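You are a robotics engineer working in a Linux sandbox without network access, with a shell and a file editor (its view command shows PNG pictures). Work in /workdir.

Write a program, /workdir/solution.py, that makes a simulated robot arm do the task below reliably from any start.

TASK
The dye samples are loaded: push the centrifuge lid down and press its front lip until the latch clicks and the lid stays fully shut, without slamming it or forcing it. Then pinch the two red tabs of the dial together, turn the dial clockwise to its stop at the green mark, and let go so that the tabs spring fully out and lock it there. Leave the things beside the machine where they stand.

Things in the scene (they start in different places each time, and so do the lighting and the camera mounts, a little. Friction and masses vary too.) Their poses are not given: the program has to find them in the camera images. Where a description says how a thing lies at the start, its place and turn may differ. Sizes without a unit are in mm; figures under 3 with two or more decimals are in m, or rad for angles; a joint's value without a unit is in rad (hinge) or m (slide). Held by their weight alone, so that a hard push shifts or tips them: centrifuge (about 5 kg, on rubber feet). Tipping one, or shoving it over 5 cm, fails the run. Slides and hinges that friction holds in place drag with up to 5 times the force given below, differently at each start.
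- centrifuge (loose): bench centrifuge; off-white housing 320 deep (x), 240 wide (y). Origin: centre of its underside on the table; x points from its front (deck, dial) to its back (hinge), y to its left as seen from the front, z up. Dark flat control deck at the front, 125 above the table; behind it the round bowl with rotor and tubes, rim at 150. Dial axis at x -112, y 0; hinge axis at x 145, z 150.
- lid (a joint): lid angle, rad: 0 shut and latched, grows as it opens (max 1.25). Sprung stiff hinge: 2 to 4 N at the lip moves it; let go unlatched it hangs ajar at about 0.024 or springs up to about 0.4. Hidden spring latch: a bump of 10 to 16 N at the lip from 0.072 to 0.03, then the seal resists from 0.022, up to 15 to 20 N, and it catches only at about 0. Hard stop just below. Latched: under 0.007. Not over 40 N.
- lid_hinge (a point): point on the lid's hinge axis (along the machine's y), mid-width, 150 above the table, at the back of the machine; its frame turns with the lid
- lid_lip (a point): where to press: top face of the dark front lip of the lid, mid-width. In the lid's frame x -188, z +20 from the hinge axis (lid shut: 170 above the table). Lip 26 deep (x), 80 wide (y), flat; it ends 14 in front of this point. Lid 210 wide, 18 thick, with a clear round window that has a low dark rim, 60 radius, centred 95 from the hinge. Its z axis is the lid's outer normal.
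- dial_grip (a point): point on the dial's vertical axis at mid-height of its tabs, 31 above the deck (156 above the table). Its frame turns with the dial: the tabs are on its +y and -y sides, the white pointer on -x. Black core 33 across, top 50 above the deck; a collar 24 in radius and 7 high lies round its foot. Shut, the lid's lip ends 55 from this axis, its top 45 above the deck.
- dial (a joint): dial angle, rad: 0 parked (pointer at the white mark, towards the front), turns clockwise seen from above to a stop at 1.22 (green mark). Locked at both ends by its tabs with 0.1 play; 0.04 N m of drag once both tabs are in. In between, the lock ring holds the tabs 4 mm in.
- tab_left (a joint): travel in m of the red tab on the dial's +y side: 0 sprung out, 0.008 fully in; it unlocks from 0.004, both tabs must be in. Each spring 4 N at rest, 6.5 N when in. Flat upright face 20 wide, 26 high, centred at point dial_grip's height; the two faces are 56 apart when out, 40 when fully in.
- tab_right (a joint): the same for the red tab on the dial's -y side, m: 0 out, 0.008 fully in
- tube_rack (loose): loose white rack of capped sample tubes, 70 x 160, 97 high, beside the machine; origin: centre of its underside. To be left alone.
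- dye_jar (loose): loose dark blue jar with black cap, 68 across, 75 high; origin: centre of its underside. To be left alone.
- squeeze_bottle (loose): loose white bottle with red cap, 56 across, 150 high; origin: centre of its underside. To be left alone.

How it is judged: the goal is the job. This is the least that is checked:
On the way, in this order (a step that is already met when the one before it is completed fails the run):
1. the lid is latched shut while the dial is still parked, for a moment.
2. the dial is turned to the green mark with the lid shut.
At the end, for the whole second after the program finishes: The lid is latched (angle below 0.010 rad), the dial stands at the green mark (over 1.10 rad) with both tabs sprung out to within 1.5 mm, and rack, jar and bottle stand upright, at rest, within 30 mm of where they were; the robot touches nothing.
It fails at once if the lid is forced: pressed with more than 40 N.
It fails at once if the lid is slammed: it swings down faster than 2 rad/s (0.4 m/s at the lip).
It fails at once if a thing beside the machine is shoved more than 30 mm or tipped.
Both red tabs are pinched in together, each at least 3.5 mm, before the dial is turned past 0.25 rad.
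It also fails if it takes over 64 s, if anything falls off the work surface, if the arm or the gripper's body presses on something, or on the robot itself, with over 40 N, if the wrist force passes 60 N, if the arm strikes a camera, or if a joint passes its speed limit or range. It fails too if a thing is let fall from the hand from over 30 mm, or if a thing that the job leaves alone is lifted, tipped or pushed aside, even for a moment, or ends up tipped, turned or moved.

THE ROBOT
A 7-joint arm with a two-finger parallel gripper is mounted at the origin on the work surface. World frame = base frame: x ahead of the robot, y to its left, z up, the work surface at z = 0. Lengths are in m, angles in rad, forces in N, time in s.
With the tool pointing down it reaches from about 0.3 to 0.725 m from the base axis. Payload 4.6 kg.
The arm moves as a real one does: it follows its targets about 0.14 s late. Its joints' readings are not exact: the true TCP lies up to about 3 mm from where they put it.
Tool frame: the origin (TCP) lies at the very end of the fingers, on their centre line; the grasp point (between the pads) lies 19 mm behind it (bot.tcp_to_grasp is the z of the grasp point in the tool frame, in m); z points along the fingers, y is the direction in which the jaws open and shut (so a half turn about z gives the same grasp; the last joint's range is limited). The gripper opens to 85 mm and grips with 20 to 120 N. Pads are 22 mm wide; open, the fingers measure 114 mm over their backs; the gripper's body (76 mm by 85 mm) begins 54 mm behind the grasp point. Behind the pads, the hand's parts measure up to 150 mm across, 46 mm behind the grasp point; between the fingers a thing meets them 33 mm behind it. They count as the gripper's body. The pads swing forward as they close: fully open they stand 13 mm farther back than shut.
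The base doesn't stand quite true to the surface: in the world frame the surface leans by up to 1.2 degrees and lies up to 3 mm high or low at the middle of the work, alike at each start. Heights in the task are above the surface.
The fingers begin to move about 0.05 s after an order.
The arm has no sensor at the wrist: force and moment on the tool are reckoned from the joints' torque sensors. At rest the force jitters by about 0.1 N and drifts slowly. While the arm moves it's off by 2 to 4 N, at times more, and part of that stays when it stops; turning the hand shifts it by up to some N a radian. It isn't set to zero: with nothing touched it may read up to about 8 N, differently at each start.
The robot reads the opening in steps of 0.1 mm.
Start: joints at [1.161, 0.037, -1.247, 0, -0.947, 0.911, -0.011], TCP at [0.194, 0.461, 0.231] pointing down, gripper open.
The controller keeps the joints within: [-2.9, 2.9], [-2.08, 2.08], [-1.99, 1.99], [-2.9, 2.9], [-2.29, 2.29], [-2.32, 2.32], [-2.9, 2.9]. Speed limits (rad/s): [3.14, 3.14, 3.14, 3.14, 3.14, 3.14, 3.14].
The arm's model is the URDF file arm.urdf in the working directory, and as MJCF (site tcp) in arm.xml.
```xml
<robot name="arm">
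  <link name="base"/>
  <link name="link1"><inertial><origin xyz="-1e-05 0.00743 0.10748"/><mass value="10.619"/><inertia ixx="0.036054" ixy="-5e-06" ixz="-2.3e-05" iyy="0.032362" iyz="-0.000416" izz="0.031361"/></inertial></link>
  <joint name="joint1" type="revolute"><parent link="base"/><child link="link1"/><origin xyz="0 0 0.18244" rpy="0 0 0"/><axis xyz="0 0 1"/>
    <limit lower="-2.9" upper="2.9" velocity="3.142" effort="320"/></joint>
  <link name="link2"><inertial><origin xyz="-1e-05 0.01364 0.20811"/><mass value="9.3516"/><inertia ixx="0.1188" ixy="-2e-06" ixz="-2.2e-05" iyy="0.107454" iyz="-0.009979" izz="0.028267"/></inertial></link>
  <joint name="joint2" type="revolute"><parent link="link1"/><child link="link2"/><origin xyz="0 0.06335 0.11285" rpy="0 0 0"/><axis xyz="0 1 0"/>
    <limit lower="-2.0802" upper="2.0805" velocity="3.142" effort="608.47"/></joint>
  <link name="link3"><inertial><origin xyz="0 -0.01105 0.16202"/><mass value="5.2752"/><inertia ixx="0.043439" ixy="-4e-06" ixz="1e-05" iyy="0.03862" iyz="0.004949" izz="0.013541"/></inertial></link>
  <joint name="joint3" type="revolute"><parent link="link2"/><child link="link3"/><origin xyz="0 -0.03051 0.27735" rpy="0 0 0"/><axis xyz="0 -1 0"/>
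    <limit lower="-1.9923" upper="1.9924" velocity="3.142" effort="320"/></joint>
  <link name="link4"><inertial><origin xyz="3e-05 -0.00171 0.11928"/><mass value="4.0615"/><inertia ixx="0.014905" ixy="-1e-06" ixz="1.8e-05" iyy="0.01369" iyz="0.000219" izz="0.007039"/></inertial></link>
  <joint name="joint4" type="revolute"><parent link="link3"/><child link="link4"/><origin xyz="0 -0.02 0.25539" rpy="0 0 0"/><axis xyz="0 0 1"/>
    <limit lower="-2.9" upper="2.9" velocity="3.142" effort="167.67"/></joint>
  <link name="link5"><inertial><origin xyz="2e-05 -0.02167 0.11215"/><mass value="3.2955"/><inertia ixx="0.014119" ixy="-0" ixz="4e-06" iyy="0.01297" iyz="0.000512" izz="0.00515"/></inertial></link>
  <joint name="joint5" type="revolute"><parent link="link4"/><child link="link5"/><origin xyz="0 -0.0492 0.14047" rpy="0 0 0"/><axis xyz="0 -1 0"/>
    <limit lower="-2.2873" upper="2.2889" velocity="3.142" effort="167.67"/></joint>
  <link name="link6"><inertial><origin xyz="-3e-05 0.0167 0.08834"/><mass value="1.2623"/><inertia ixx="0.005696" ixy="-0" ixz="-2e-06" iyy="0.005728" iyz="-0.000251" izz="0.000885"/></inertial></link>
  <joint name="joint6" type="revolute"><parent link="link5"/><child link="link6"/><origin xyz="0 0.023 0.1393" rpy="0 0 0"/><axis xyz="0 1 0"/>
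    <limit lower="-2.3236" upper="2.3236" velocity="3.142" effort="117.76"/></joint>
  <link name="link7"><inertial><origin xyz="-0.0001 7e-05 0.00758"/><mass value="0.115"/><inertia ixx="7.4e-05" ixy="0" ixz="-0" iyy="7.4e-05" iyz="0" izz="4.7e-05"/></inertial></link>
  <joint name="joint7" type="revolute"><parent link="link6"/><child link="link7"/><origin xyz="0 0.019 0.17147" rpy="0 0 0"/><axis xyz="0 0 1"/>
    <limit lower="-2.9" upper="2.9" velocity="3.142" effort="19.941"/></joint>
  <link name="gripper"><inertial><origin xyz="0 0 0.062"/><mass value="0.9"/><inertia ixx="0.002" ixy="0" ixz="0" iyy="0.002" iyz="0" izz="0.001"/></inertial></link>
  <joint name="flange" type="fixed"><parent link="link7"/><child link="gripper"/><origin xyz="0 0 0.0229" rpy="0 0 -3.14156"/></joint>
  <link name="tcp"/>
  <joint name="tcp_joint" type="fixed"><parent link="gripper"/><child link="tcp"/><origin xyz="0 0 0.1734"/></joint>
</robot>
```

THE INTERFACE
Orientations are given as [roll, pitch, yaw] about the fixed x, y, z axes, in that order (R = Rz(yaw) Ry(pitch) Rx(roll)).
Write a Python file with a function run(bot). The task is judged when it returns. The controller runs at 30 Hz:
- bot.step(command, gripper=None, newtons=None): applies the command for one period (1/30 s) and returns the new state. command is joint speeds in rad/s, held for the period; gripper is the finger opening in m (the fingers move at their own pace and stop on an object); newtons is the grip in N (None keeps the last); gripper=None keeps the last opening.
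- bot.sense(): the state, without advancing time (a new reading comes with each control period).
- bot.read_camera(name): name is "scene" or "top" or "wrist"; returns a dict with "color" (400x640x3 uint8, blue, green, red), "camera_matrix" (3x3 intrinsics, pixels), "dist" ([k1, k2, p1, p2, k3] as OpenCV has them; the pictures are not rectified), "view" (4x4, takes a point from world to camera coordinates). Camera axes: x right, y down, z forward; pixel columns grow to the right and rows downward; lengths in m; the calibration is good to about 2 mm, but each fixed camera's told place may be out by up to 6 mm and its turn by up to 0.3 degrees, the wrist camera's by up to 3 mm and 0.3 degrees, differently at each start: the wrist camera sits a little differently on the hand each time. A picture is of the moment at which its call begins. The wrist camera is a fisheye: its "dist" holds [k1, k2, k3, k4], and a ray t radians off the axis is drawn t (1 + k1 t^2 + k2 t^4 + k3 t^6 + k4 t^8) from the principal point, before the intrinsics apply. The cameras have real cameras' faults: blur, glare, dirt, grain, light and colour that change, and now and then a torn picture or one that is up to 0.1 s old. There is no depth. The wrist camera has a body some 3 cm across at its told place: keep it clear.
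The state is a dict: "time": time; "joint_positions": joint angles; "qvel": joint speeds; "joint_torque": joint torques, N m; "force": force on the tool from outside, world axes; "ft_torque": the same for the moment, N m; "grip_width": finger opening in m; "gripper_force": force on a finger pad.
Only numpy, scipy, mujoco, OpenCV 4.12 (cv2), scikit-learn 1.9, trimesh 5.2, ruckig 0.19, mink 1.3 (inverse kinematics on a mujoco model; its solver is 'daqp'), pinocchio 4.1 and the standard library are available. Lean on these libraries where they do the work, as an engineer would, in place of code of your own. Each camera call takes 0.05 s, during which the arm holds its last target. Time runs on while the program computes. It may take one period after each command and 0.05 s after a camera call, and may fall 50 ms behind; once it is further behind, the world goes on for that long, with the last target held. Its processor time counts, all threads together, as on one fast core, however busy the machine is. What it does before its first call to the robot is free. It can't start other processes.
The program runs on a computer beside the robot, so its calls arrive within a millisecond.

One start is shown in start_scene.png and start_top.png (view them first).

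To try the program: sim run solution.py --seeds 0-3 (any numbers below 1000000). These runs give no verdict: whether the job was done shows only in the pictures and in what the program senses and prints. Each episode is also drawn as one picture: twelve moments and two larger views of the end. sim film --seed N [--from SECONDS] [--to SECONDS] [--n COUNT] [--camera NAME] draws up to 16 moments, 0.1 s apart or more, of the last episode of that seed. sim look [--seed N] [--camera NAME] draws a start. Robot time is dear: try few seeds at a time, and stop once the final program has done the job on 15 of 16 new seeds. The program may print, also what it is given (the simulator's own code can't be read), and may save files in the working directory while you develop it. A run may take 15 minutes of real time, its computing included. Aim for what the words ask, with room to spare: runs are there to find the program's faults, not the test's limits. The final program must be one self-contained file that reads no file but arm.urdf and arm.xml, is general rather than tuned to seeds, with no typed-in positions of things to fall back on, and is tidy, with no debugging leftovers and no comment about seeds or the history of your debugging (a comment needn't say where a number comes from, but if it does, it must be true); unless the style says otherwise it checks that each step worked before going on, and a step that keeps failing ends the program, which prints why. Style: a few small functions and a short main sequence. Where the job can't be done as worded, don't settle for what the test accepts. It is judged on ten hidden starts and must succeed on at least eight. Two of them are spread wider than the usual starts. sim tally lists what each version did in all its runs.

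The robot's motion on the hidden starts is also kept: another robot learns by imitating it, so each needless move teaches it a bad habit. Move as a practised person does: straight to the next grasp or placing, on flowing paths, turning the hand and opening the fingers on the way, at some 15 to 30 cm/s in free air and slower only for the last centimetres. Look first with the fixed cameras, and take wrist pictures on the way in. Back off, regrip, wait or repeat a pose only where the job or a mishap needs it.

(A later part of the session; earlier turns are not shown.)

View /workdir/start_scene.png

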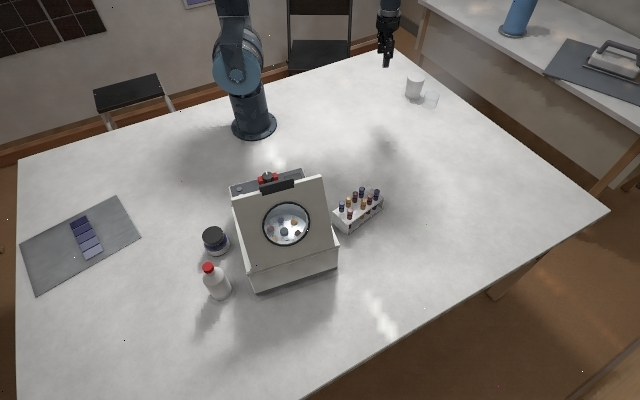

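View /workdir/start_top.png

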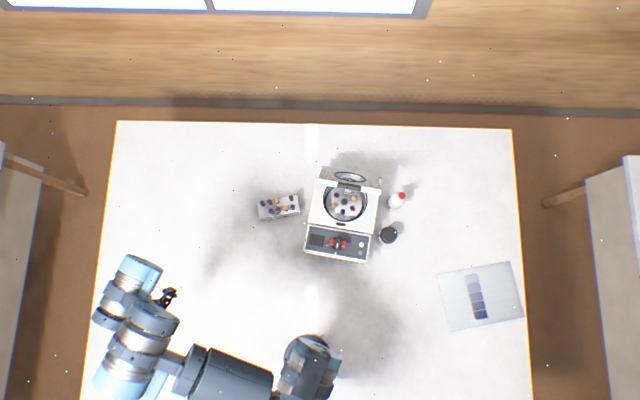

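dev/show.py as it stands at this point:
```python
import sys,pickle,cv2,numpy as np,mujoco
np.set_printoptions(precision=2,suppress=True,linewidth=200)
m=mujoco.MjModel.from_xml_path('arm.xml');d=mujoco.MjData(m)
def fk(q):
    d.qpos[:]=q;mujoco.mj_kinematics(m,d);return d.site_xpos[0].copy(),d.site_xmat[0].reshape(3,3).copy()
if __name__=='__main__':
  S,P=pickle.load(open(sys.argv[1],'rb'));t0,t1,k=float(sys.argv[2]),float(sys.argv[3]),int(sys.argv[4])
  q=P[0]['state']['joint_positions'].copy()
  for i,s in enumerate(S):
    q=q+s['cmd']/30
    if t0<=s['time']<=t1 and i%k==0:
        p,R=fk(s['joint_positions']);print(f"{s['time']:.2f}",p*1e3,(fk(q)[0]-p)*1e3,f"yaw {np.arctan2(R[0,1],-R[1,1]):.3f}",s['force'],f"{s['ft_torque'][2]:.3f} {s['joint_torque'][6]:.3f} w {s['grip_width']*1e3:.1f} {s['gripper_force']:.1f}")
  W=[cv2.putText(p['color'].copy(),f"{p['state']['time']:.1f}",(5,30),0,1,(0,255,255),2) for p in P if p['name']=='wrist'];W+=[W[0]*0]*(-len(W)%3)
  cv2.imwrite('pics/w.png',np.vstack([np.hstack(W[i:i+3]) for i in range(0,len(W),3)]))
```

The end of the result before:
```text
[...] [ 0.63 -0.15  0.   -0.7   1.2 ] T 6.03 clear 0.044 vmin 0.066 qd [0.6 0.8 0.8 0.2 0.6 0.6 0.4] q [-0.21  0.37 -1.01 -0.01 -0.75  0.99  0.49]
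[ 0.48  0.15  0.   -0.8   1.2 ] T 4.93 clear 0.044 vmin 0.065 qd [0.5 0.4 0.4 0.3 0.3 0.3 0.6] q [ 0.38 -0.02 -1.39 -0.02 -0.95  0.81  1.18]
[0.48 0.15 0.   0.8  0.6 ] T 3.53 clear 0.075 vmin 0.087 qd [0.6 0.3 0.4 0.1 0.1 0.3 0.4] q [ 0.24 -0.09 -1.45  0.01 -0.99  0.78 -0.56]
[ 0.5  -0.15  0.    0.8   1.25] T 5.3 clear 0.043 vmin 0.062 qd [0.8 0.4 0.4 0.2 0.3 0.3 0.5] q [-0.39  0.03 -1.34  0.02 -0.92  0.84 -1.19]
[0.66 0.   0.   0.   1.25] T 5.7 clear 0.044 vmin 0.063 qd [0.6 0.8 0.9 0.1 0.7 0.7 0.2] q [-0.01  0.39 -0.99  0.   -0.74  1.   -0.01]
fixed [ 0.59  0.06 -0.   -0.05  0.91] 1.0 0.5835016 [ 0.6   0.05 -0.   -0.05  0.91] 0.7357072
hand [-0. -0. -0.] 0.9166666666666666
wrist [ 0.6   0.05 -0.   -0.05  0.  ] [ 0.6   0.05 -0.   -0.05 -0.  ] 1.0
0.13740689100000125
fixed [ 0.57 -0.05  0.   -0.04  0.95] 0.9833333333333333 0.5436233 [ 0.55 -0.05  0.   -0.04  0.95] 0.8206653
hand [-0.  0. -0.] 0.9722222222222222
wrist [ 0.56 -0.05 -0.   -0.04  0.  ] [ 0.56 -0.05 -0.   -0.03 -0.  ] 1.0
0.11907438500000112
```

```bash
cd /workdir; cat > dev/go.sh <<'E'
(cat solution.py; echo 'np.set_printoptions(precision=4,suppress=True,linewidth=200)'; cat dev/wrap.py) > dev/try.py; sim run dev/try.py --seeds $1
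E
sh dev/go.sh 0-2
```

```text
seed 0: ran (14.49 s, 0.16 s of it while the program computed)
  peaks (forces smoothed over 0.04 s; joint_speed as a share of its limit): {'wrist_N': 29.01, 'joint_speed': 0.35}
  printed:
    fixed [ 0.566  -0.0492  0.     -0.0364  0.95  ] 0.9833333333333333 0.5436233 [ 0.554  -0.0472  0.     -0.0364  0.95  ] 0.8206653
    hand [-0.0009  0.0005 -0.0007] 0.9722222222222222
    wrist [ 0.56   -0.0482 -0.0023 -0.0364  0.    ] [ 0.5604 -0.0502  0.     -0.0339 -0.0007] 1.0
    release 0.002560916692132542
    pinch 0.038532000000000004 55.63988149166107
    turned 1.2448819416708001 -0.0478431741479739
    The lid is latched and the dial is locked at the green mark.
    data/log_1799216758.736.pkl
seed 1: ran (14.34 s, 0.11 s of it while the program computed)
  peaks (forces smoothed over 0.04 s; joint_speed as a share of its limit): {'wrist_N': 28.73, 'joint_speed': 0.35}
  printed:
    fixed [ 0.5928  0.0597 -0.     -0.0491  0.91  ] 1.0 0.5835016 [ 0.6008  0.0497 -0.     -0.0491  0.91  ] 0.7357072
    hand [-0.0006 -0.0026 -0.0002] 0.9166666666666666
    wrist [ 0.5968  0.0547 -0.0041 -0.0491  0.    ] [ 0.5973  0.0501 -0.0018 -0.0441 -0.0006] 1.0
    release 0.0026906465547182623
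    pinch 0.038532000000000004 55.77301561832428
    turned 1.2461657107619164 -0.0478431741479739
    The lid is latched and the dial is locked at the green mark.
    data/log_1799216757.355.pkl
seed 2: ran (14.56 s, 0.29 s of it while the program computed)
  peaks (forces smoothed over 0.04 s; joint_speed as a share of its limit): {'wrist_N': 28.06, 'joint_speed': 0.35}
  printed:
    fixed [ 0.5571 -0.0363 -0.      0.0352  0.99  ] 1.0 0.6476289 [ 0.5471 -0.0323 -0.      0.0352  0.99  ] 0.9029982
    hand [-0.0016 -0.0001  0.0003] 0.9166666666666666
    wrist [ 0.5521 -0.0343 -0.0022  0.0352  0.    ] [ 0.5484 -0.0373 -0.0004  0.0304 -0.0007] 1.0
    release 0.002411126374469469
    pinch 0.038532000000000004 55.73511779308319
    turned 1.2391571710060343 -0.0411765074813073
    The lid is latched and the dial is locked at the green mark.
    data/log_1799216760.098.pkl
seed 0 drawn, picture: /workdir/pics/film_17_0.png
seed 1 drawn, picture: /workdir/pics/film_17_1.png
seed 2 drawn, picture: /workdir/pics/film_17_2.png
3 run
```

```bash
cd /workdir; python dev/show.py data/log_1799216758.736.pkl 0 8 4; python dev/show.py data/log_1799216758.736.pkl 8 15 2;python dev/show.py data/log_1799216757.355.pkl 9.5 13.6 3
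```

View /workdir/pics/film_17_0.png

```text
0.34 [194.13 460.75 231.26] [ 2.47 -2.86  1.11] yaw 1.172 [ 1.45  1.03 -2.07] -0.082 -0.105 w 85.4 0.0
0.47 [197.94 457.77 233.8 ] [  8.68 -10.97   3.47] yaw 1.163 [ 0.71  1.68 -3.76] -0.070 -0.357 w 70.9 0.0
0.61 [207.04 447.01 238.2 ] [  9.6  -11.31   3.98] yaw 1.139 [ 1.54  1.38 -3.34] -0.105 -0.358 w 51.6 0.0
0.74 [217.19 435.74 242.89] [ 12.75 -14.76   5.78] yaw 1.112 [ 1.53  2.6  -3.67] -0.142 -0.377 w 30.9 0.0
0.88 [231.95 419.52 249.62] [ 19.88 -22.76   9.65] yaw 1.074 [ 1.17  2.46 -2.06] -0.120 -0.340 w 9.7 0.0
1.01 [253.28 396.02 260.03] [ 22.21 -25.46  10.59] yaw 1.019 [ 2.3   2.21 -3.07] -0.155 -0.396 w 0.0 0.0
1.14 [276.64 370.2  271.27] [ 22.6  -25.94  10.61] yaw 0.958 [ 2.27  1.82 -3.18] -0.142 -0.317 w 0.0 0.0
1.27 [300.59 344.16 282.29] [ 22.44 -26.23  10.74] yaw 0.896 [ 2.77  1.03 -0.54] -0.145 -0.367 w 0.0 0.0
1.41 [324.12 317.61 292.78] [ 22.71 -26.04  11.26] yaw 0.834 [ 2.92  2.89 -3.13] -0.190 -0.410 w 0.0 0.0
1.54 [347.89 291.22 303.76] [ 22.79 -26.03  11.13] yaw 0.772 [ 2.45  0.68 -2.1 ] -0.138 -0.354 w 0.0 0.0
1.68 [371.03 264.36 314.43] [ 23.52 -25.61  11.11] yaw 0.709 [ 3.3   2.02 -3.  ] -0.205 -0.433 w 0.0 0.0
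1.81 [394.88 238.01 325.51] [ 23.59 -25.74  10.48] yaw 0.647 [ 4.44  0.05 -2.22] -0.255 -0.410 w 0.0 0.0
1.94 [418.69 211.53 335.95] [ 23.76 -25.8   10.23] yaw 0.585 [ 4.72  1.09 -2.19] -0.269 -0.393 w 0.0 0.0
2.08 [442.61 185.03 346.14] [ 23.88 -25.91   9.87] yaw 0.522 [ 3.44 -0.07 -2.66] -0.204 -0.331 w 0.0 0.0
2.21 [466.57 158.46 355.99] [ 24.03 -26.03   9.45] yaw 0.459 [ 3.1   1.01 -1.79] -0.179 -0.304 w 0.0 0.0
2.34 [490.61 131.8  365.42] [ 24.19 -26.17   8.88] yaw 0.396 [ 5.14 -0.55 -2.97] -0.321 -0.427 w 0.0 0.0
2.48 [514.78 105.   374.29] [ 24.36 -26.3    8.11] yaw 0.334 [ 5.04 -1.05 -1.94] -0.332 0.090 w 0.0 0.0
2.61 [539.09  78.06 382.35] [ 24.56 -26.49   6.79] yaw 0.271 [ 6.05 -1.45 -1.54] -0.399 -0.015 w 0.0 0.0
2.74 [563.57  51.15 389.06] [ 24.83 -27.     4.2 ] yaw 0.207 [ 4.74 -1.76 -1.73] -0.341 0.097 w 0.0 0.0
2.88 [588.38  24.33 392.71] [ 24.76 -27.56  -2.51] yaw 0.143 [ 5.66 -2.12 -1.02] -0.407 0.022 w 0.0 0.0
3.01 [613.02  -3.08 389.9 ] [ 22.77 -25.23  -7.1 ] yaw 0.079 [ 5.24 -2.24 -1.53] -0.378 0.043 w 0.0 0.0
3.14 [634.23 -27.48 382.3 ] [ 16.57 -17.44  -9.6 ] yaw 0.021 [ 5.88 -5.05 -1.35] -0.539 -0.080 w 0.0 0.0
3.27 [649.47 -43.98 372.67] [  7.26  -7.51 -11.7 ] yaw -0.017 [ 6.   -3.42  0.86] -0.442 -0.149 w 0.0 0.0
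3.41 [655.98 -50.63 360.83] [  0.05  -1.1  -17.08] yaw -0.033 [ 4.69 -3.61 -0.06] -0.419 -0.074 w 0.0 0.0
3.54 [655.98 -51.38 344.04] [ -5.53  -0.15 -13.27] yaw -0.035 [ 5.27 -2.39 -0.62] -0.368 -0.078 w 0.0 0.0
3.67 [649.95 -51.12 331.74] [-10.42  -0.    -5.99] yaw -0.036 [ 6.   -3.26 -1.6 ] -0.460 -0.324 w 0.0 0.0
3.81 [639.51 -50.97 326.17] [-10.97   0.24  -5.59] yaw -0.037 [ 6.44 -4.2  -1.41] -0.533 -0.531 w 0.0 0.0
3.94 [628.6  -50.68 320.94] [-10.62   0.34  -5.95] yaw -0.037 [ 5.68 -3.32 -0.96] -0.443 -0.522 w 0.0 0.0
4.08 [618.44 -50.39 315.43] [-10.74   0.42  -6.53] yaw -0.036 [ 9.22 -2.6  -1.26] -0.392 -0.502 w 0.0 1.1
4.21 [607.93 -50.02 309.08] [-10.11   0.41  -6.89] yaw -0.036 [10.17 -2.74 -1.52] -0.440 -0.516 w 0.0 1.1
4.34 [597.92 -49.68 302.22] [-10.23   0.43  -7.91] yaw -0.036 [ 9.38 -3.92 -2.6 ] -0.451 -0.540 w 0.0 1.1
4.47 [587.51 -49.31 294.04] [-12.08   0.51 -10.86] yaw -0.036 [10.36 -4.2  -1.05] -0.488 -0.579 w 0.0 1.2
4.61 [575.3  -48.84 282.82] [-12.45   0.5  -13.29] yaw -0.036 [ 8.87 -3.94 -0.47] -0.395 -0.480 w 0.0 1.2
4.74 [562.91 -48.39 269.25] [-11.3    0.46 -14.51] yaw -0.036 [ 9.47 -4.45 -0.6 ] -0.427 -0.534 w 0.0 1.2
4.88 [551.74 -48.   254.45] [ -9.94   0.43 -15.49] yaw -0.036 [ 9.3  -4.58 -0.87] -0.405 -0.525 w 0.0 1.3
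5.01 [541.96 -47.72 238.64] [ -8.48   0.45 -16.3 ] yaw -0.037 [ 8.82 -4.25 -1.  ] -0.353 -0.497 w 0.0 1.3
5.14 [533.73 -47.61 222.34] [ -6.89   0.58 -17.35] yaw -0.037 [ 9.29 -4.77 -0.4 ] -0.392 -0.566 w 0.0 1.3
5.28 [527.23 -47.51 205.51] [ -4.4    0.62 -13.08] yaw -0.037 [ 8.93 -4.93  0.44] -0.361 -0.482 w 0.0 1.4
5.41 [523.13 -47.25 193.45] [-1.37  0.41 -4.76] yaw -0.037 [ 9.1  -4.28  0.11] -0.360 -0.383 w 0.0 1.3
5.54 [521.91 -47.1  189.16] [-0.71  0.27 -2.77] yaw -0.036 [ 8.94 -5.63  0.12] -0.364 -0.212 w 0.0 1.4
5.67 [521.28 -46.99 186.71] [-0.61  0.19 -2.62] yaw -0.036 [ 8.99 -5.75  0.4 ] -0.352 -0.080 w 0.0 1.4
5.81 [520.59 -46.87 184.27] [-0.41  0.08 -2.5 ] yaw -0.036 [ 8.79 -4.92  0.06] -0.336 -0.087 w 0.0 1.4
5.94 [520.11 -46.82 182.  ] [-0.4   0.05 -2.5 ] yaw -0.036 [ 8.53 -5.67  7.51] -0.366 -0.079 w 0.0 5.1
6.08 [519.84 -46.85 180.3 ] [-0.46  0.09 -2.5 ] yaw -0.036 [ 7.95 -4.79  8.67] -0.343 -0.103 w 0.0 5.7
6.21 [519.59 -46.85 178.63] [-0.51  0.1  -2.45] yaw -0.036 [ 8.36 -5.13  9.48] -0.365 -0.135 w 0.0 6.2
6.34 [519.34 -46.86 177.08] [-0.53  0.13 -2.44] yaw -0.036 [ 8.49 -4.77 10.22] -0.356 -0.136 w 0.0 6.6
6.47 [519.11 -46.88 175.47] [-0.57  0.16 -2.41] yaw -0.036 [ 9.19 -5.    6.45] -0.349 -0.103 w 0.0 4.4
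6.61 [518.84 -46.9  173.59] [-0.6   0.18 -2.47] yaw -0.036 [ 9.69 -5.5   6.44] -0.335 -0.100 w 0.0 4.5
6.74 [518.66 -46.93 171.98] [-0.69  0.22 -2.61] yaw -0.036 [ 8.98 -4.98  9.43] -0.328 -0.112 w 0.0 5.9
6.88 [518.47 -46.96 170.38] [-0.72  0.26 -2.57] yaw -0.036 [ 8.08 -4.72 11.02] -0.297 -0.096 w 0.0 6.9
7.01 [518.35 -46.97 169.24] [-0.77  0.28 -2.68] yaw -0.036 [ 6.34 -4.83 18.19] -0.282 -0.071 w 0.0 10.4
7.14 [518.28 -46.99 168.34] [-0.8   0.3  -2.58] yaw -0.036 [ 5.2  -4.46 21.84] -0.274 -0.040 w 0.0 12.1
7.28 [518.23 -46.98 167.71] [-0.82  0.3  -2.51] yaw -0.036 [ 5.05 -4.35 23.87] -0.293 -0.034 w 0.0 13.2
7.46 [518.22 -47.02 167.47] [-0.81  0.34  1.07] yaw -0.036 [ 3.35 -4.54 23.3 ] -0.299 -0.099 w 0.0 13.0
7.59 [518.39 -47.01 169.35] [-0.98  0.33  2.52] yaw -0.036 [ 6.74 -3.73 13.88] -0.310 -0.115 w 0.0 8.6
7.72 [517.07 -46.75 171.03] [0.18 0.06 5.38] yaw -0.036 [ 6.91 -1.94 -4.21] -0.353 -0.117 w 1.4 0.0
7.86 [516.48 -46.69 176.21] [-4.09  0.03 10.94] yaw -0.036 [ 7.99 -2.55 -3.62] -0.386 -0.195 w 20.7 0.0
7.99 [511.51 -46.38 186.81] [-13.53  -0.21   7.46] yaw -0.036 [ 7.49 -3.49 -2.95] -0.362 -0.657 w 40.7 0.0
8.06 [505.3  -46.35 191.57] [-16.31  -0.2    3.91] yaw -0.036 [ 8.14 -2.81 -2.37] -0.400 -0.592 w 50.6 0.0
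8.12 [497.31 -46.34 194.5 ] [-17.39  -0.17   1.12] yaw -0.035 [ 7.43 -2.61 -2.21] -0.375 -0.630 w 60.5 0.0
8.19 [488.66 -46.31 195.92] [-17.53  -0.16  -1.96] yaw -0.035 [ 7.27 -3.66 -2.35] -0.380 -0.632 w 70.0 0.0
8.26 [479.81 -46.29 195.93] [-16.03  -0.15  -5.75] yaw -0.035 [ 6.23 -3.87 -1.71] -0.347 -0.565 w 71.9 0.0
8.32 [471.45 -46.3  194.11] [-13.55  -0.11  -9.79] yaw -0.035 [ 5.73 -4.57 -0.32] -0.335 -0.573 w 72.0 0.0
8.39 [464.29 -46.29 190.29] [-10.44  -0.1  -12.97] yaw -0.034 [ 5.3  -3.8  -1.26] -0.310 -0.526 w 72.0 0.0
8.46 [458.6  -46.29 184.71] [ -7.3   -0.09 -14.61] yaw -0.034 [ 6.07 -3.73 -1.36] -0.351 -0.603 w 72.0 0.0
8.53 [454.45 -46.28 178.01] [ -4.67  -0.09 -14.94] yaw -0.034 [ 6.32 -3.8  -2.03] -0.363 -0.588 w 72.0 0.0
8.59 [451.75 -46.27 170.98] [ -2.81  -0.09 -14.62] yaw -0.034 [ 6.12 -3.37 -2.58] -0.340 -0.539 w 72.0 0.0
8.66 [449.85 -46.27 163.89] [ -1.28  -0.1  -13.57] yaw -0.034 [ 5.6  -3.89 -1.99] -0.320 -0.572 w 72.0 0.0
8.72 [448.55 -46.3  156.98] [ -0.07  -0.07 -10.43] yaw -0.034 [ 5.95 -3.6  -2.1 ] -0.334 -0.521 w 72.0 0.0
8.79 [448.26 -46.35 151.31] [ 0.21 -0.02 -6.04] yaw -0.034 [ 6.38 -3.49 -2.78] -0.345 -0.551 w 72.0 0.0
8.86 [448.27 -46.33 147.85] [ 0.21 -0.03 -2.58] yaw -0.034 [ 6.31 -3.16 -2.26] -0.336 -0.556 w 72.0 0.0
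8.93 [448.33 -46.36 146.35] [ 0.14 -0.   -1.08] yaw -0.034 [ 6.25 -3.12 -2.13] -0.332 -0.567 w 72.0 0.0
8.99 [448.46 -46.4  145.86] [ 0.02  0.03 -0.58] yaw -0.034 [ 5.96 -3.44 -1.8 ] -0.317 -0.533 w 72.0 0.0
9.06 [448.55 -46.44 145.67] [-0.07  0.07 -0.4 ] yaw -0.034 [ 5.62 -3.61 -2.11] -0.312 -0.536 w 69.0 0.0
9.12 [448.58 -46.43 145.55] [-0.11  0.06 -0.28] yaw -0.034 [ 5.62 -3.63 -2.02] -0.313 -0.487 w 65.0 0.0
9.19 [448.63 -46.44 145.51] [-0.16  0.07 -0.23] yaw -0.034 [ 5.62 -3.77 -1.94] -0.313 -0.527 w 61.0 0.0
9.26 [448.66 -46.44 145.45] [-0.18  0.07 -0.18] yaw -0.034 [ 5.55 -3.7  -1.87] -0.313 -0.526 w 57.0 0.0
9.32 [448.84 -46.46 145.62] [-0.37  0.09 -0.34] yaw -0.034 [ 4.52 -3.44  6.63] -0.311 -0.518 w 53.0 4.4
9.39 [448.96 -46.46 145.74] [-0.49  0.1  -0.47] yaw -0.034 [ 4.67 -3.23  7.53] -0.314 -0.526 w 49.0 5.0
9.46 [449.09 -46.47 145.84] [-0.62  0.1  -0.57] yaw -0.034 [ 4.52 -3.43  8.69] -0.313 -0.516 w 45.1 5.6
9.53 [449.22 -46.49 145.92] [-0.74  0.12 -0.65] yaw -0.034 [ 4.63 -3.48  9.67] -0.316 -0.553 w 41.2 6.2
9.59 [449.35 -46.54 146.26] [-0.89  0.17 -0.99] yaw -0.034 [-0.   -3.74 24.12] -0.307 -0.512 w 38.6 27.1
9.66 [449.32 -46.52 146.35] [-0.93  0.15 -1.07] yaw -0.034 [ 1.03 -3.95 20.3 ] -0.306 -0.558 w 38.5 27.5
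9.72 [449.32 -46.54 146.41] [-1.    0.15 -1.14] yaw -0.034 [ 0.92 -3.77 18.85] -0.302 -0.622 w 38.5 27.6
9.79 [449.33 -46.54 146.46] [-1.07  0.15 -1.18] yaw -0.034 [ 0.73 -3.56 17.14] -0.307 -0.551 w 38.5 27.8
9.86 [449.32 -46.55 146.51] [-1.12  0.15 -1.24] yaw -0.034 [ 0.97 -3.42 15.38] -0.307 -0.345 w 38.4 28.0
9.93 [449.3  -46.56 146.53] [-1.16  0.16 -1.26] yaw -0.037 [ 1.96 -3.63 15.29] -0.221 0.495 w 38.4 28.1
9.99 [449.28 -46.56 146.54] [-1.17  0.15 -1.26] yaw -0.054 [ 2.31 -4.52 14.48] -0.209 0.492 w 38.4 28.2
10.06 [449.24 -46.57 146.55] [-1.17  0.15 -1.27] yaw -0.087 [ 3.15 -3.83 14.01] -0.197 0.627 w 38.4 28.2
10.12 [449.25 -46.59 146.54] [-1.18  0.17 -1.26] yaw -0.137 [ 4.14 -3.3  14.31] -0.232 0.565 w 38.4 28.2
10.19 [449.25 -46.62 146.55] [-1.18  0.2  -1.28] yaw -0.200 [ 4.15 -5.2  13.91] -0.257 0.251 w 38.4 28.2
10.26 [449.27 -46.64 146.55] [-1.2   0.21 -1.27] yaw -0.269 [ 3.79 -6.98 13.58] -0.287 0.096 w 38.4 28.2
10.32 [449.25 -46.67 146.54] [-1.2   0.2  -1.27] yaw -0.341 [ 3.83 -7.35 14.33] -0.293 -0.004 w 38.4 28.3
10.39 [449.26 -46.7  146.54] [-1.25  0.18 -1.26] yaw -0.414 [ 3.06 -7.28 13.43] -0.264 0.038 w 38.4 28.3
10.46 [449.27 -46.76 146.56] [-1.29  0.19 -1.29] yaw -0.487 [ 3.65 -7.   12.97] -0.271 0.017 w 38.4 28.2
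10.53 [449.25 -46.79 146.56] [-1.3   0.19 -1.28] yaw -0.560 [ 2.6  -7.59 13.21] -0.266 0.030 w 38.4 28.2
10.59 [449.23 -46.82 146.56] [-1.32  0.15 -1.29] yaw -0.634 [ 3.35 -7.83 13.7 ] -0.297 -0.008 w 38.4 28.2
10.66 [449.2  -46.87 146.56] [-1.33  0.14 -1.29] yaw -0.707 [ 4.13 -9.29 13.6 ] -0.372 0.005 w 38.4 28.3
10.72 [449.19 -46.9  146.56] [-1.35  0.1  -1.29] yaw -0.780 [ 3.3  -8.61 14.35] -0.325 -0.021 w 38.4 28.3
10.79 [449.16 -46.95 146.55] [-1.36  0.07 -1.28] yaw -0.854 [ 2.61 -8.56 13.8 ] -0.331 0.013 w 38.4 28.3
10.86 [449.16 -47.01 146.58] [-1.42  0.05 -1.31] yaw -0.927 [ 2.56 -7.64 14.01] -0.302 -0.089 w 38.4 28.3
10.93 [449.13 -47.06 146.57] [-1.44  0.04 -1.3 ] yaw -0.996 [ 2.51 -7.69 12.29] -0.328 -0.400 w 38.3 28.3
10.99 [449.12 -47.1  146.59] [-1.47  0.02 -1.32] yaw -1.056 [ 3.56 -7.81 11.4 ] -0.348 -0.400 w 38.3 28.3
11.06 [449.1  -47.12 146.59] [-1.48 -0.02 -1.31] yaw -1.103 [ 3.32 -8.38 11.76] -0.367 -0.450 w 38.3 28.3
11.12 [449.06 -47.16 146.57] [-1.49 -0.05 -1.3 ] yaw -1.140 [ 2.62 -8.61 10.9 ] -0.392 -0.429 w 38.3 28.3
11.19 [449.04 -47.17 146.59] [-1.53 -0.12 -1.31] yaw -1.167 [ 2.55 -8.24 10.5 ] -0.390 -0.349 w 38.3 28.4
11.26 [449.05 -47.18 146.6 ] [-1.58 -0.17 -1.32] yaw -1.188 [ 2.34 -8.3  10.26] -0.404 -0.280 w 38.3 28.4
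11.32 [449.02 -47.21 146.59] [-1.61 -0.22 -1.32] yaw -1.205 [ 2.47 -8.06  9.56] -0.408 -0.225 w 38.3 28.4
11.39 [449.01 -47.23 146.61] [-1.65 -0.27 -1.34] yaw -1.219 [ 2.92 -7.29  9.73] -0.383 -0.178 w 38.3 28.5
11.46 [448.98 -47.24 146.61] [-1.66 -0.3  -1.34] yaw -1.233 [ 3.8  -7.22  9.17] -0.395 -0.179 w 38.3 28.5
11.53 [448.98 -47.26 146.62] [-1.68 -0.32 -1.35] yaw -1.247 [ 3.89 -6.65  9.06] -0.373 -0.151 w 38.3 28.5
11.59 [448.98 -47.26 146.63] [-1.69 -0.34 -1.36] yaw -1.260 [ 4.41 -6.27  9.19] -0.304 -0.081 w 38.3 28.5
11.66 [448.97 -47.29 146.63] [-1.69 -0.33 -1.36] yaw -1.273 [ 4.41 -6.42  9.18] -0.033 0.210 w 38.3 28.6
11.72 [448.95 -47.28 146.62] [-1.68 -0.35 -1.35] yaw -1.285 [ 5.16 -6.65  8.97] 0.186 0.409 w 38.3 29.1
11.79 [448.89 -47.25 146.54] [-1.62 -0.38 -1.27] yaw -1.296 [ 5.24 -4.99 -2.68] 0.189 0.314 w 39.1 16.2
11.86 [448.45 -47.23 146.05] [-1.18 -0.4  -0.78] yaw -1.303 [ 2.83 -9.41 -3.39] -0.186 -0.162 w 42.0 5.8
11.93 [448.19 -47.28 145.75] [-0.92 -0.35 -0.48] yaw -1.305 [ 3.34 -9.4  -7.37] -0.190 0.072 w 44.9 5.4
11.99 [447.95 -47.3  145.48] [-0.68 -0.33 -0.21] yaw -1.307 [  3.64  -9.36 -10.39] -0.261 -0.044 w 47.9 5.0
12.06 [447.71 -47.33 145.29] [-0.44 -0.3  -0.02] yaw -1.308 [  3.88 -10.1  -11.7 ] -0.344 -0.087 w 51.0 4.6
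12.12 [447.62 -47.36 145.2 ] [-0.35 -0.27  0.07] yaw -1.308 [  4.05 -10.26 -11.51] -0.395 -0.203 w 53.9 4.2
12.19 [447.64 -47.34 145.2 ] [-0.37 -0.29  0.07] yaw -1.308 [ 7.3  -8.96 -7.52] -0.458 -0.257 w 56.9 2.0
12.26 [447.59 -47.41 145.2 ] [-0.32 -0.22  0.08] yaw -1.308 [  3.07 -10.3   -3.64] -0.496 -0.211 w 60.0 0.0
12.32 [447.49 -47.64 145.21] [-0.22  0.01  0.07] yaw -1.309 [  3.14 -10.06  -3.54] -0.475 -0.267 w 62.6 0.0
12.39 [447.39 -47.73 145.19] [-0.12  0.11  0.08] yaw -1.309 [  3.09 -10.17  -3.36] -0.479 -0.260 w 63.0 0.0
12.46 [447.32 -47.73 145.19] [-0.05  0.1   1.4 ] yaw -1.309 [  3.07 -10.12  -3.49] -0.477 -0.290 w 63.0 0.0
12.53 [447.21 -47.7  145.52] [0.06 0.07 5.01] yaw -1.309 [  3.25 -10.15  -3.87] -0.483 -0.245 w 63.0 0.0
12.59 [447.11 -47.69 147.33] [0.16 0.06 9.78] yaw -1.309 [ 3.34 -9.73 -4.13] -0.462 -0.238 w 63.0 0.0
12.66 [447.   -47.69 151.38] [ 0.26  0.06 14.62] yaw -1.309 [  3.47 -10.18  -4.51] -0.477 -0.300 w 63.0 0.0
12.72 [447.09 -47.7  158.17] [ 0.18  0.07 17.11] yaw -1.309 [ 3.12 -9.99 -4.05] -0.470 -0.320 w 63.0 0.0
12.79 [447.3  -47.72 166.74] [-0.03  0.09 17.8 ] yaw -1.309 [ 3.99 -9.31 -4.08] -0.436 -0.260 w 63.0 0.0
12.86 [447.47 -47.76 175.94] [-0.2   0.13 17.5 ] yaw -1.309 [  3.49 -10.71  -2.95] -0.509 -0.398 w 63.0 0.0
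12.93 [447.58 -47.75 185.14] [-0.31  0.12 14.88] yaw -1.309 [  3.33 -11.32  -2.99] -0.524 -0.427 w 63.0 0.0
12.99 [447.66 -47.78 193.4 ] [-0.4   0.15 10.55] yaw -1.309 [  3.19 -11.42  -2.67] -0.531 -0.447 w 63.0 0.0
13.06 [447.73 -47.77 199.71] [-0.46  0.14  5.56] yaw -1.309 [  4.01 -10.9   -2.18] -0.518 -0.412 w 63.0 0.0
13.12 [447.73 -47.78 203.55] [-0.46  0.15  1.72] yaw -1.309 [  3.34 -10.56  -2.  ] -0.505 -0.421 w 63.0 0.0
13.19 [447.66 -47.77 205.11] [-0.39  0.14  0.17] yaw -1.309 [  3.37 -10.48  -2.31] -0.495 -0.413 w 63.0 0.0
9.54 [486.19  54.92 144.54] [-0.91  0.04 -0.97] yaw -0.044 [-10.51  -1.59  21.72] -0.270 -0.075 w 38.5 27.6
9.64 [486.21  54.94 144.62] [-1.03  0.03 -1.05] yaw -0.044 [-10.7   -1.73  19.28] -0.263 -0.088 w 38.5 27.9
9.74 [486.22  54.93 144.66] [-1.13  0.03 -1.09] yaw -0.045 [-10.35  -1.72  18.01] -0.227 0.283 w 38.4 28.1
9.84 [486.15  54.92 144.68] [-1.14  0.03 -1.11] yaw -0.065 [-9.42 -2.11 16.83] -0.167 0.584 w 38.4 28.2
9.94 [486.13  54.91 144.7 ] [-1.16  0.03 -1.13] yaw -0.121 [-8.82 -3.11 15.3 ] -0.220 0.622 w 38.4 28.3
10.04 [486.09  54.88 144.7 ] [-1.14  0.04 -1.13] yaw -0.211 [-7.36 -3.98 15.34] -0.207 0.268 w 38.4 28.3
10.14 [486.07  54.82 144.71] [-1.14  0.1  -1.13] yaw -0.316 [-6.78 -4.03 16.02] -0.186 0.205 w 38.4 28.3
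10.24 [486.06  54.77 144.69] [-1.12  0.15 -1.11] yaw -0.425 [-7.45 -3.99 14.83] -0.213 0.102 w 38.4 28.3
10.34 [486.06  54.73 144.7 ] [-1.13  0.17 -1.13] yaw -0.535 [-8.05 -3.98 15.65] -0.231 0.117 w 38.4 28.4
10.44 [486.04  54.69 144.71] [-1.14  0.19 -1.13] yaw -0.645 [-8.29 -3.49 16.62] -0.207 0.080 w 38.4 28.4
10.54 [486.01  54.63 144.68] [-1.12  0.25 -1.1 ] yaw -0.754 [-9.19 -2.5  15.57] -0.226 0.071 w 38.4 28.4
10.64 [485.99  54.61 144.68] [-1.13  0.26 -1.11] yaw -0.864 [-9.42 -3.29 15.7 ] -0.276 0.038 w 38.4 28.5
10.74 [485.97  54.58 144.67] [-1.17  0.25 -1.1 ] yaw -0.974 [-9.09 -3.8  16.24] -0.267 -0.205 w 38.4 28.5
10.84 [485.93  54.54 144.68] [-1.18  0.26 -1.11] yaw -1.067 [-8.56 -2.67 16.15] -0.229 -0.337 w 38.4 28.5
10.94 [485.88  54.52 144.7 ] [-1.14  0.27 -1.12] yaw -1.134 [-8.39 -2.6  14.98] -0.279 -0.346 w 38.4 28.3
11.04 [485.86  54.5  144.69] [-1.12  0.29 -1.12] yaw -1.178 [-8.08 -1.89 14.89] -0.274 -0.222 w 38.4 28.3
11.14 [485.86  54.52 144.69] [-1.12  0.28 -1.12] yaw -1.208 [-8.27 -2.18 14.54] -0.306 -0.144 w 38.4 28.3
11.24 [485.85  54.48 144.7 ] [-1.13  0.31 -1.12] yaw -1.231 [-8.81 -2.8  14.88] -0.347 -0.146 w 38.4 28.3
11.34 [485.86  54.48 144.7 ] [-1.16  0.3  -1.13] yaw -1.251 [-8.65 -2.63 15.13] -0.324 -0.116 w 38.4 28.3
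11.44 [485.82  54.46 144.69] [-1.13  0.32 -1.12] yaw -1.271 [-8.21 -3.05 14.96] -0.254 -0.113 w 38.4 28.3
11.54 [485.82  54.47 144.7 ] [-1.14  0.3  -1.13] yaw -1.290 [-7.49 -2.44 14.75] 0.141 0.437 w 38.4 28.7
11.64 [485.79  54.51 144.63] [-1.1   0.27 -1.06] yaw -1.308 [-6.88  1.    3.08] 0.227 0.365 w 39.2 16.9
11.74 [485.29  54.46 144.05] [-0.61  0.32 -0.47] yaw -1.316 [-5.41  2.62 -3.07] -0.178 -0.016 w 43.4 5.6
11.84 [484.95  54.49 143.65] [-0.27  0.28 -0.08] yaw -1.318 [-5.57  1.73 -7.92] -0.285 -0.163 w 47.9 5.0
11.94 [484.82  54.58 143.44] [-0.13  0.2   0.14] yaw -1.318 [-5.17  1.24 -9.09] -0.375 -0.148 w 52.4 4.4
12.04 [484.87  54.75 143.43] [-0.18  0.03  0.14] yaw -1.318 [-1.56  2.5  -4.77] -0.455 -0.222 w 56.9 2.0
12.14 [484.85  54.88 143.45] [-0.16 -0.11  0.12] yaw -1.319 [-5.73  1.62 -0.97] -0.475 -0.282 w 61.4 0.0
12.24 [484.84  54.88 143.44] [-0.15 -0.1   0.14] yaw -1.319 [-5.66  1.62 -1.  ] -0.478 -0.355 w 63.0 0.0
12.34 [484.78  54.88 143.5 ] [-0.09 -0.11  3.03] yaw -1.319 [-5.65  1.54 -1.26] -0.471 -0.412 w 63.0 0.0
12.44 [484.98  54.95 145.62] [-0.29 -0.17  9.78] yaw -1.319 [-6.29  1.52 -1.01] -0.542 -0.493 w 63.0 0.0
12.54 [484.8   54.9  152.88] [-0.11 -0.13 16.05] yaw -1.319 [-6.55  2.6  -1.08] -0.552 -0.563 w 63.0 0.0
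12.64 [484.92  54.86 165.16] [-0.24 -0.09 17.68] yaw -1.319 [-7.09  4.18 -0.08] -0.605 -0.641 w 63.0 0.0
12.74 [485.09  54.85 178.96] [-0.41 -0.08 16.4 ] yaw -1.319 [-7.32  3.38  0.09] -0.620 -0.726 w 63.0 0.0
12.84 [485.17  54.86 191.75] [-0.48 -0.08 10.51] yaw -1.319 [-6.27  3.07 -0.63] -0.541 -0.698 w 63.0 0.0
12.94 [485.21  54.82 200.17] [-0.52 -0.05  3.4 ] yaw -1.319 [-6.29  3.53 -0.71] -0.539 -0.721 w 63.0 0.0
13.04 [485.11  54.81 203.31] [-0.42 -0.03  0.26] yaw -1.319 [-6.1  2.5 -0.6] -0.523 -0.731 w 63.0 0.0
```

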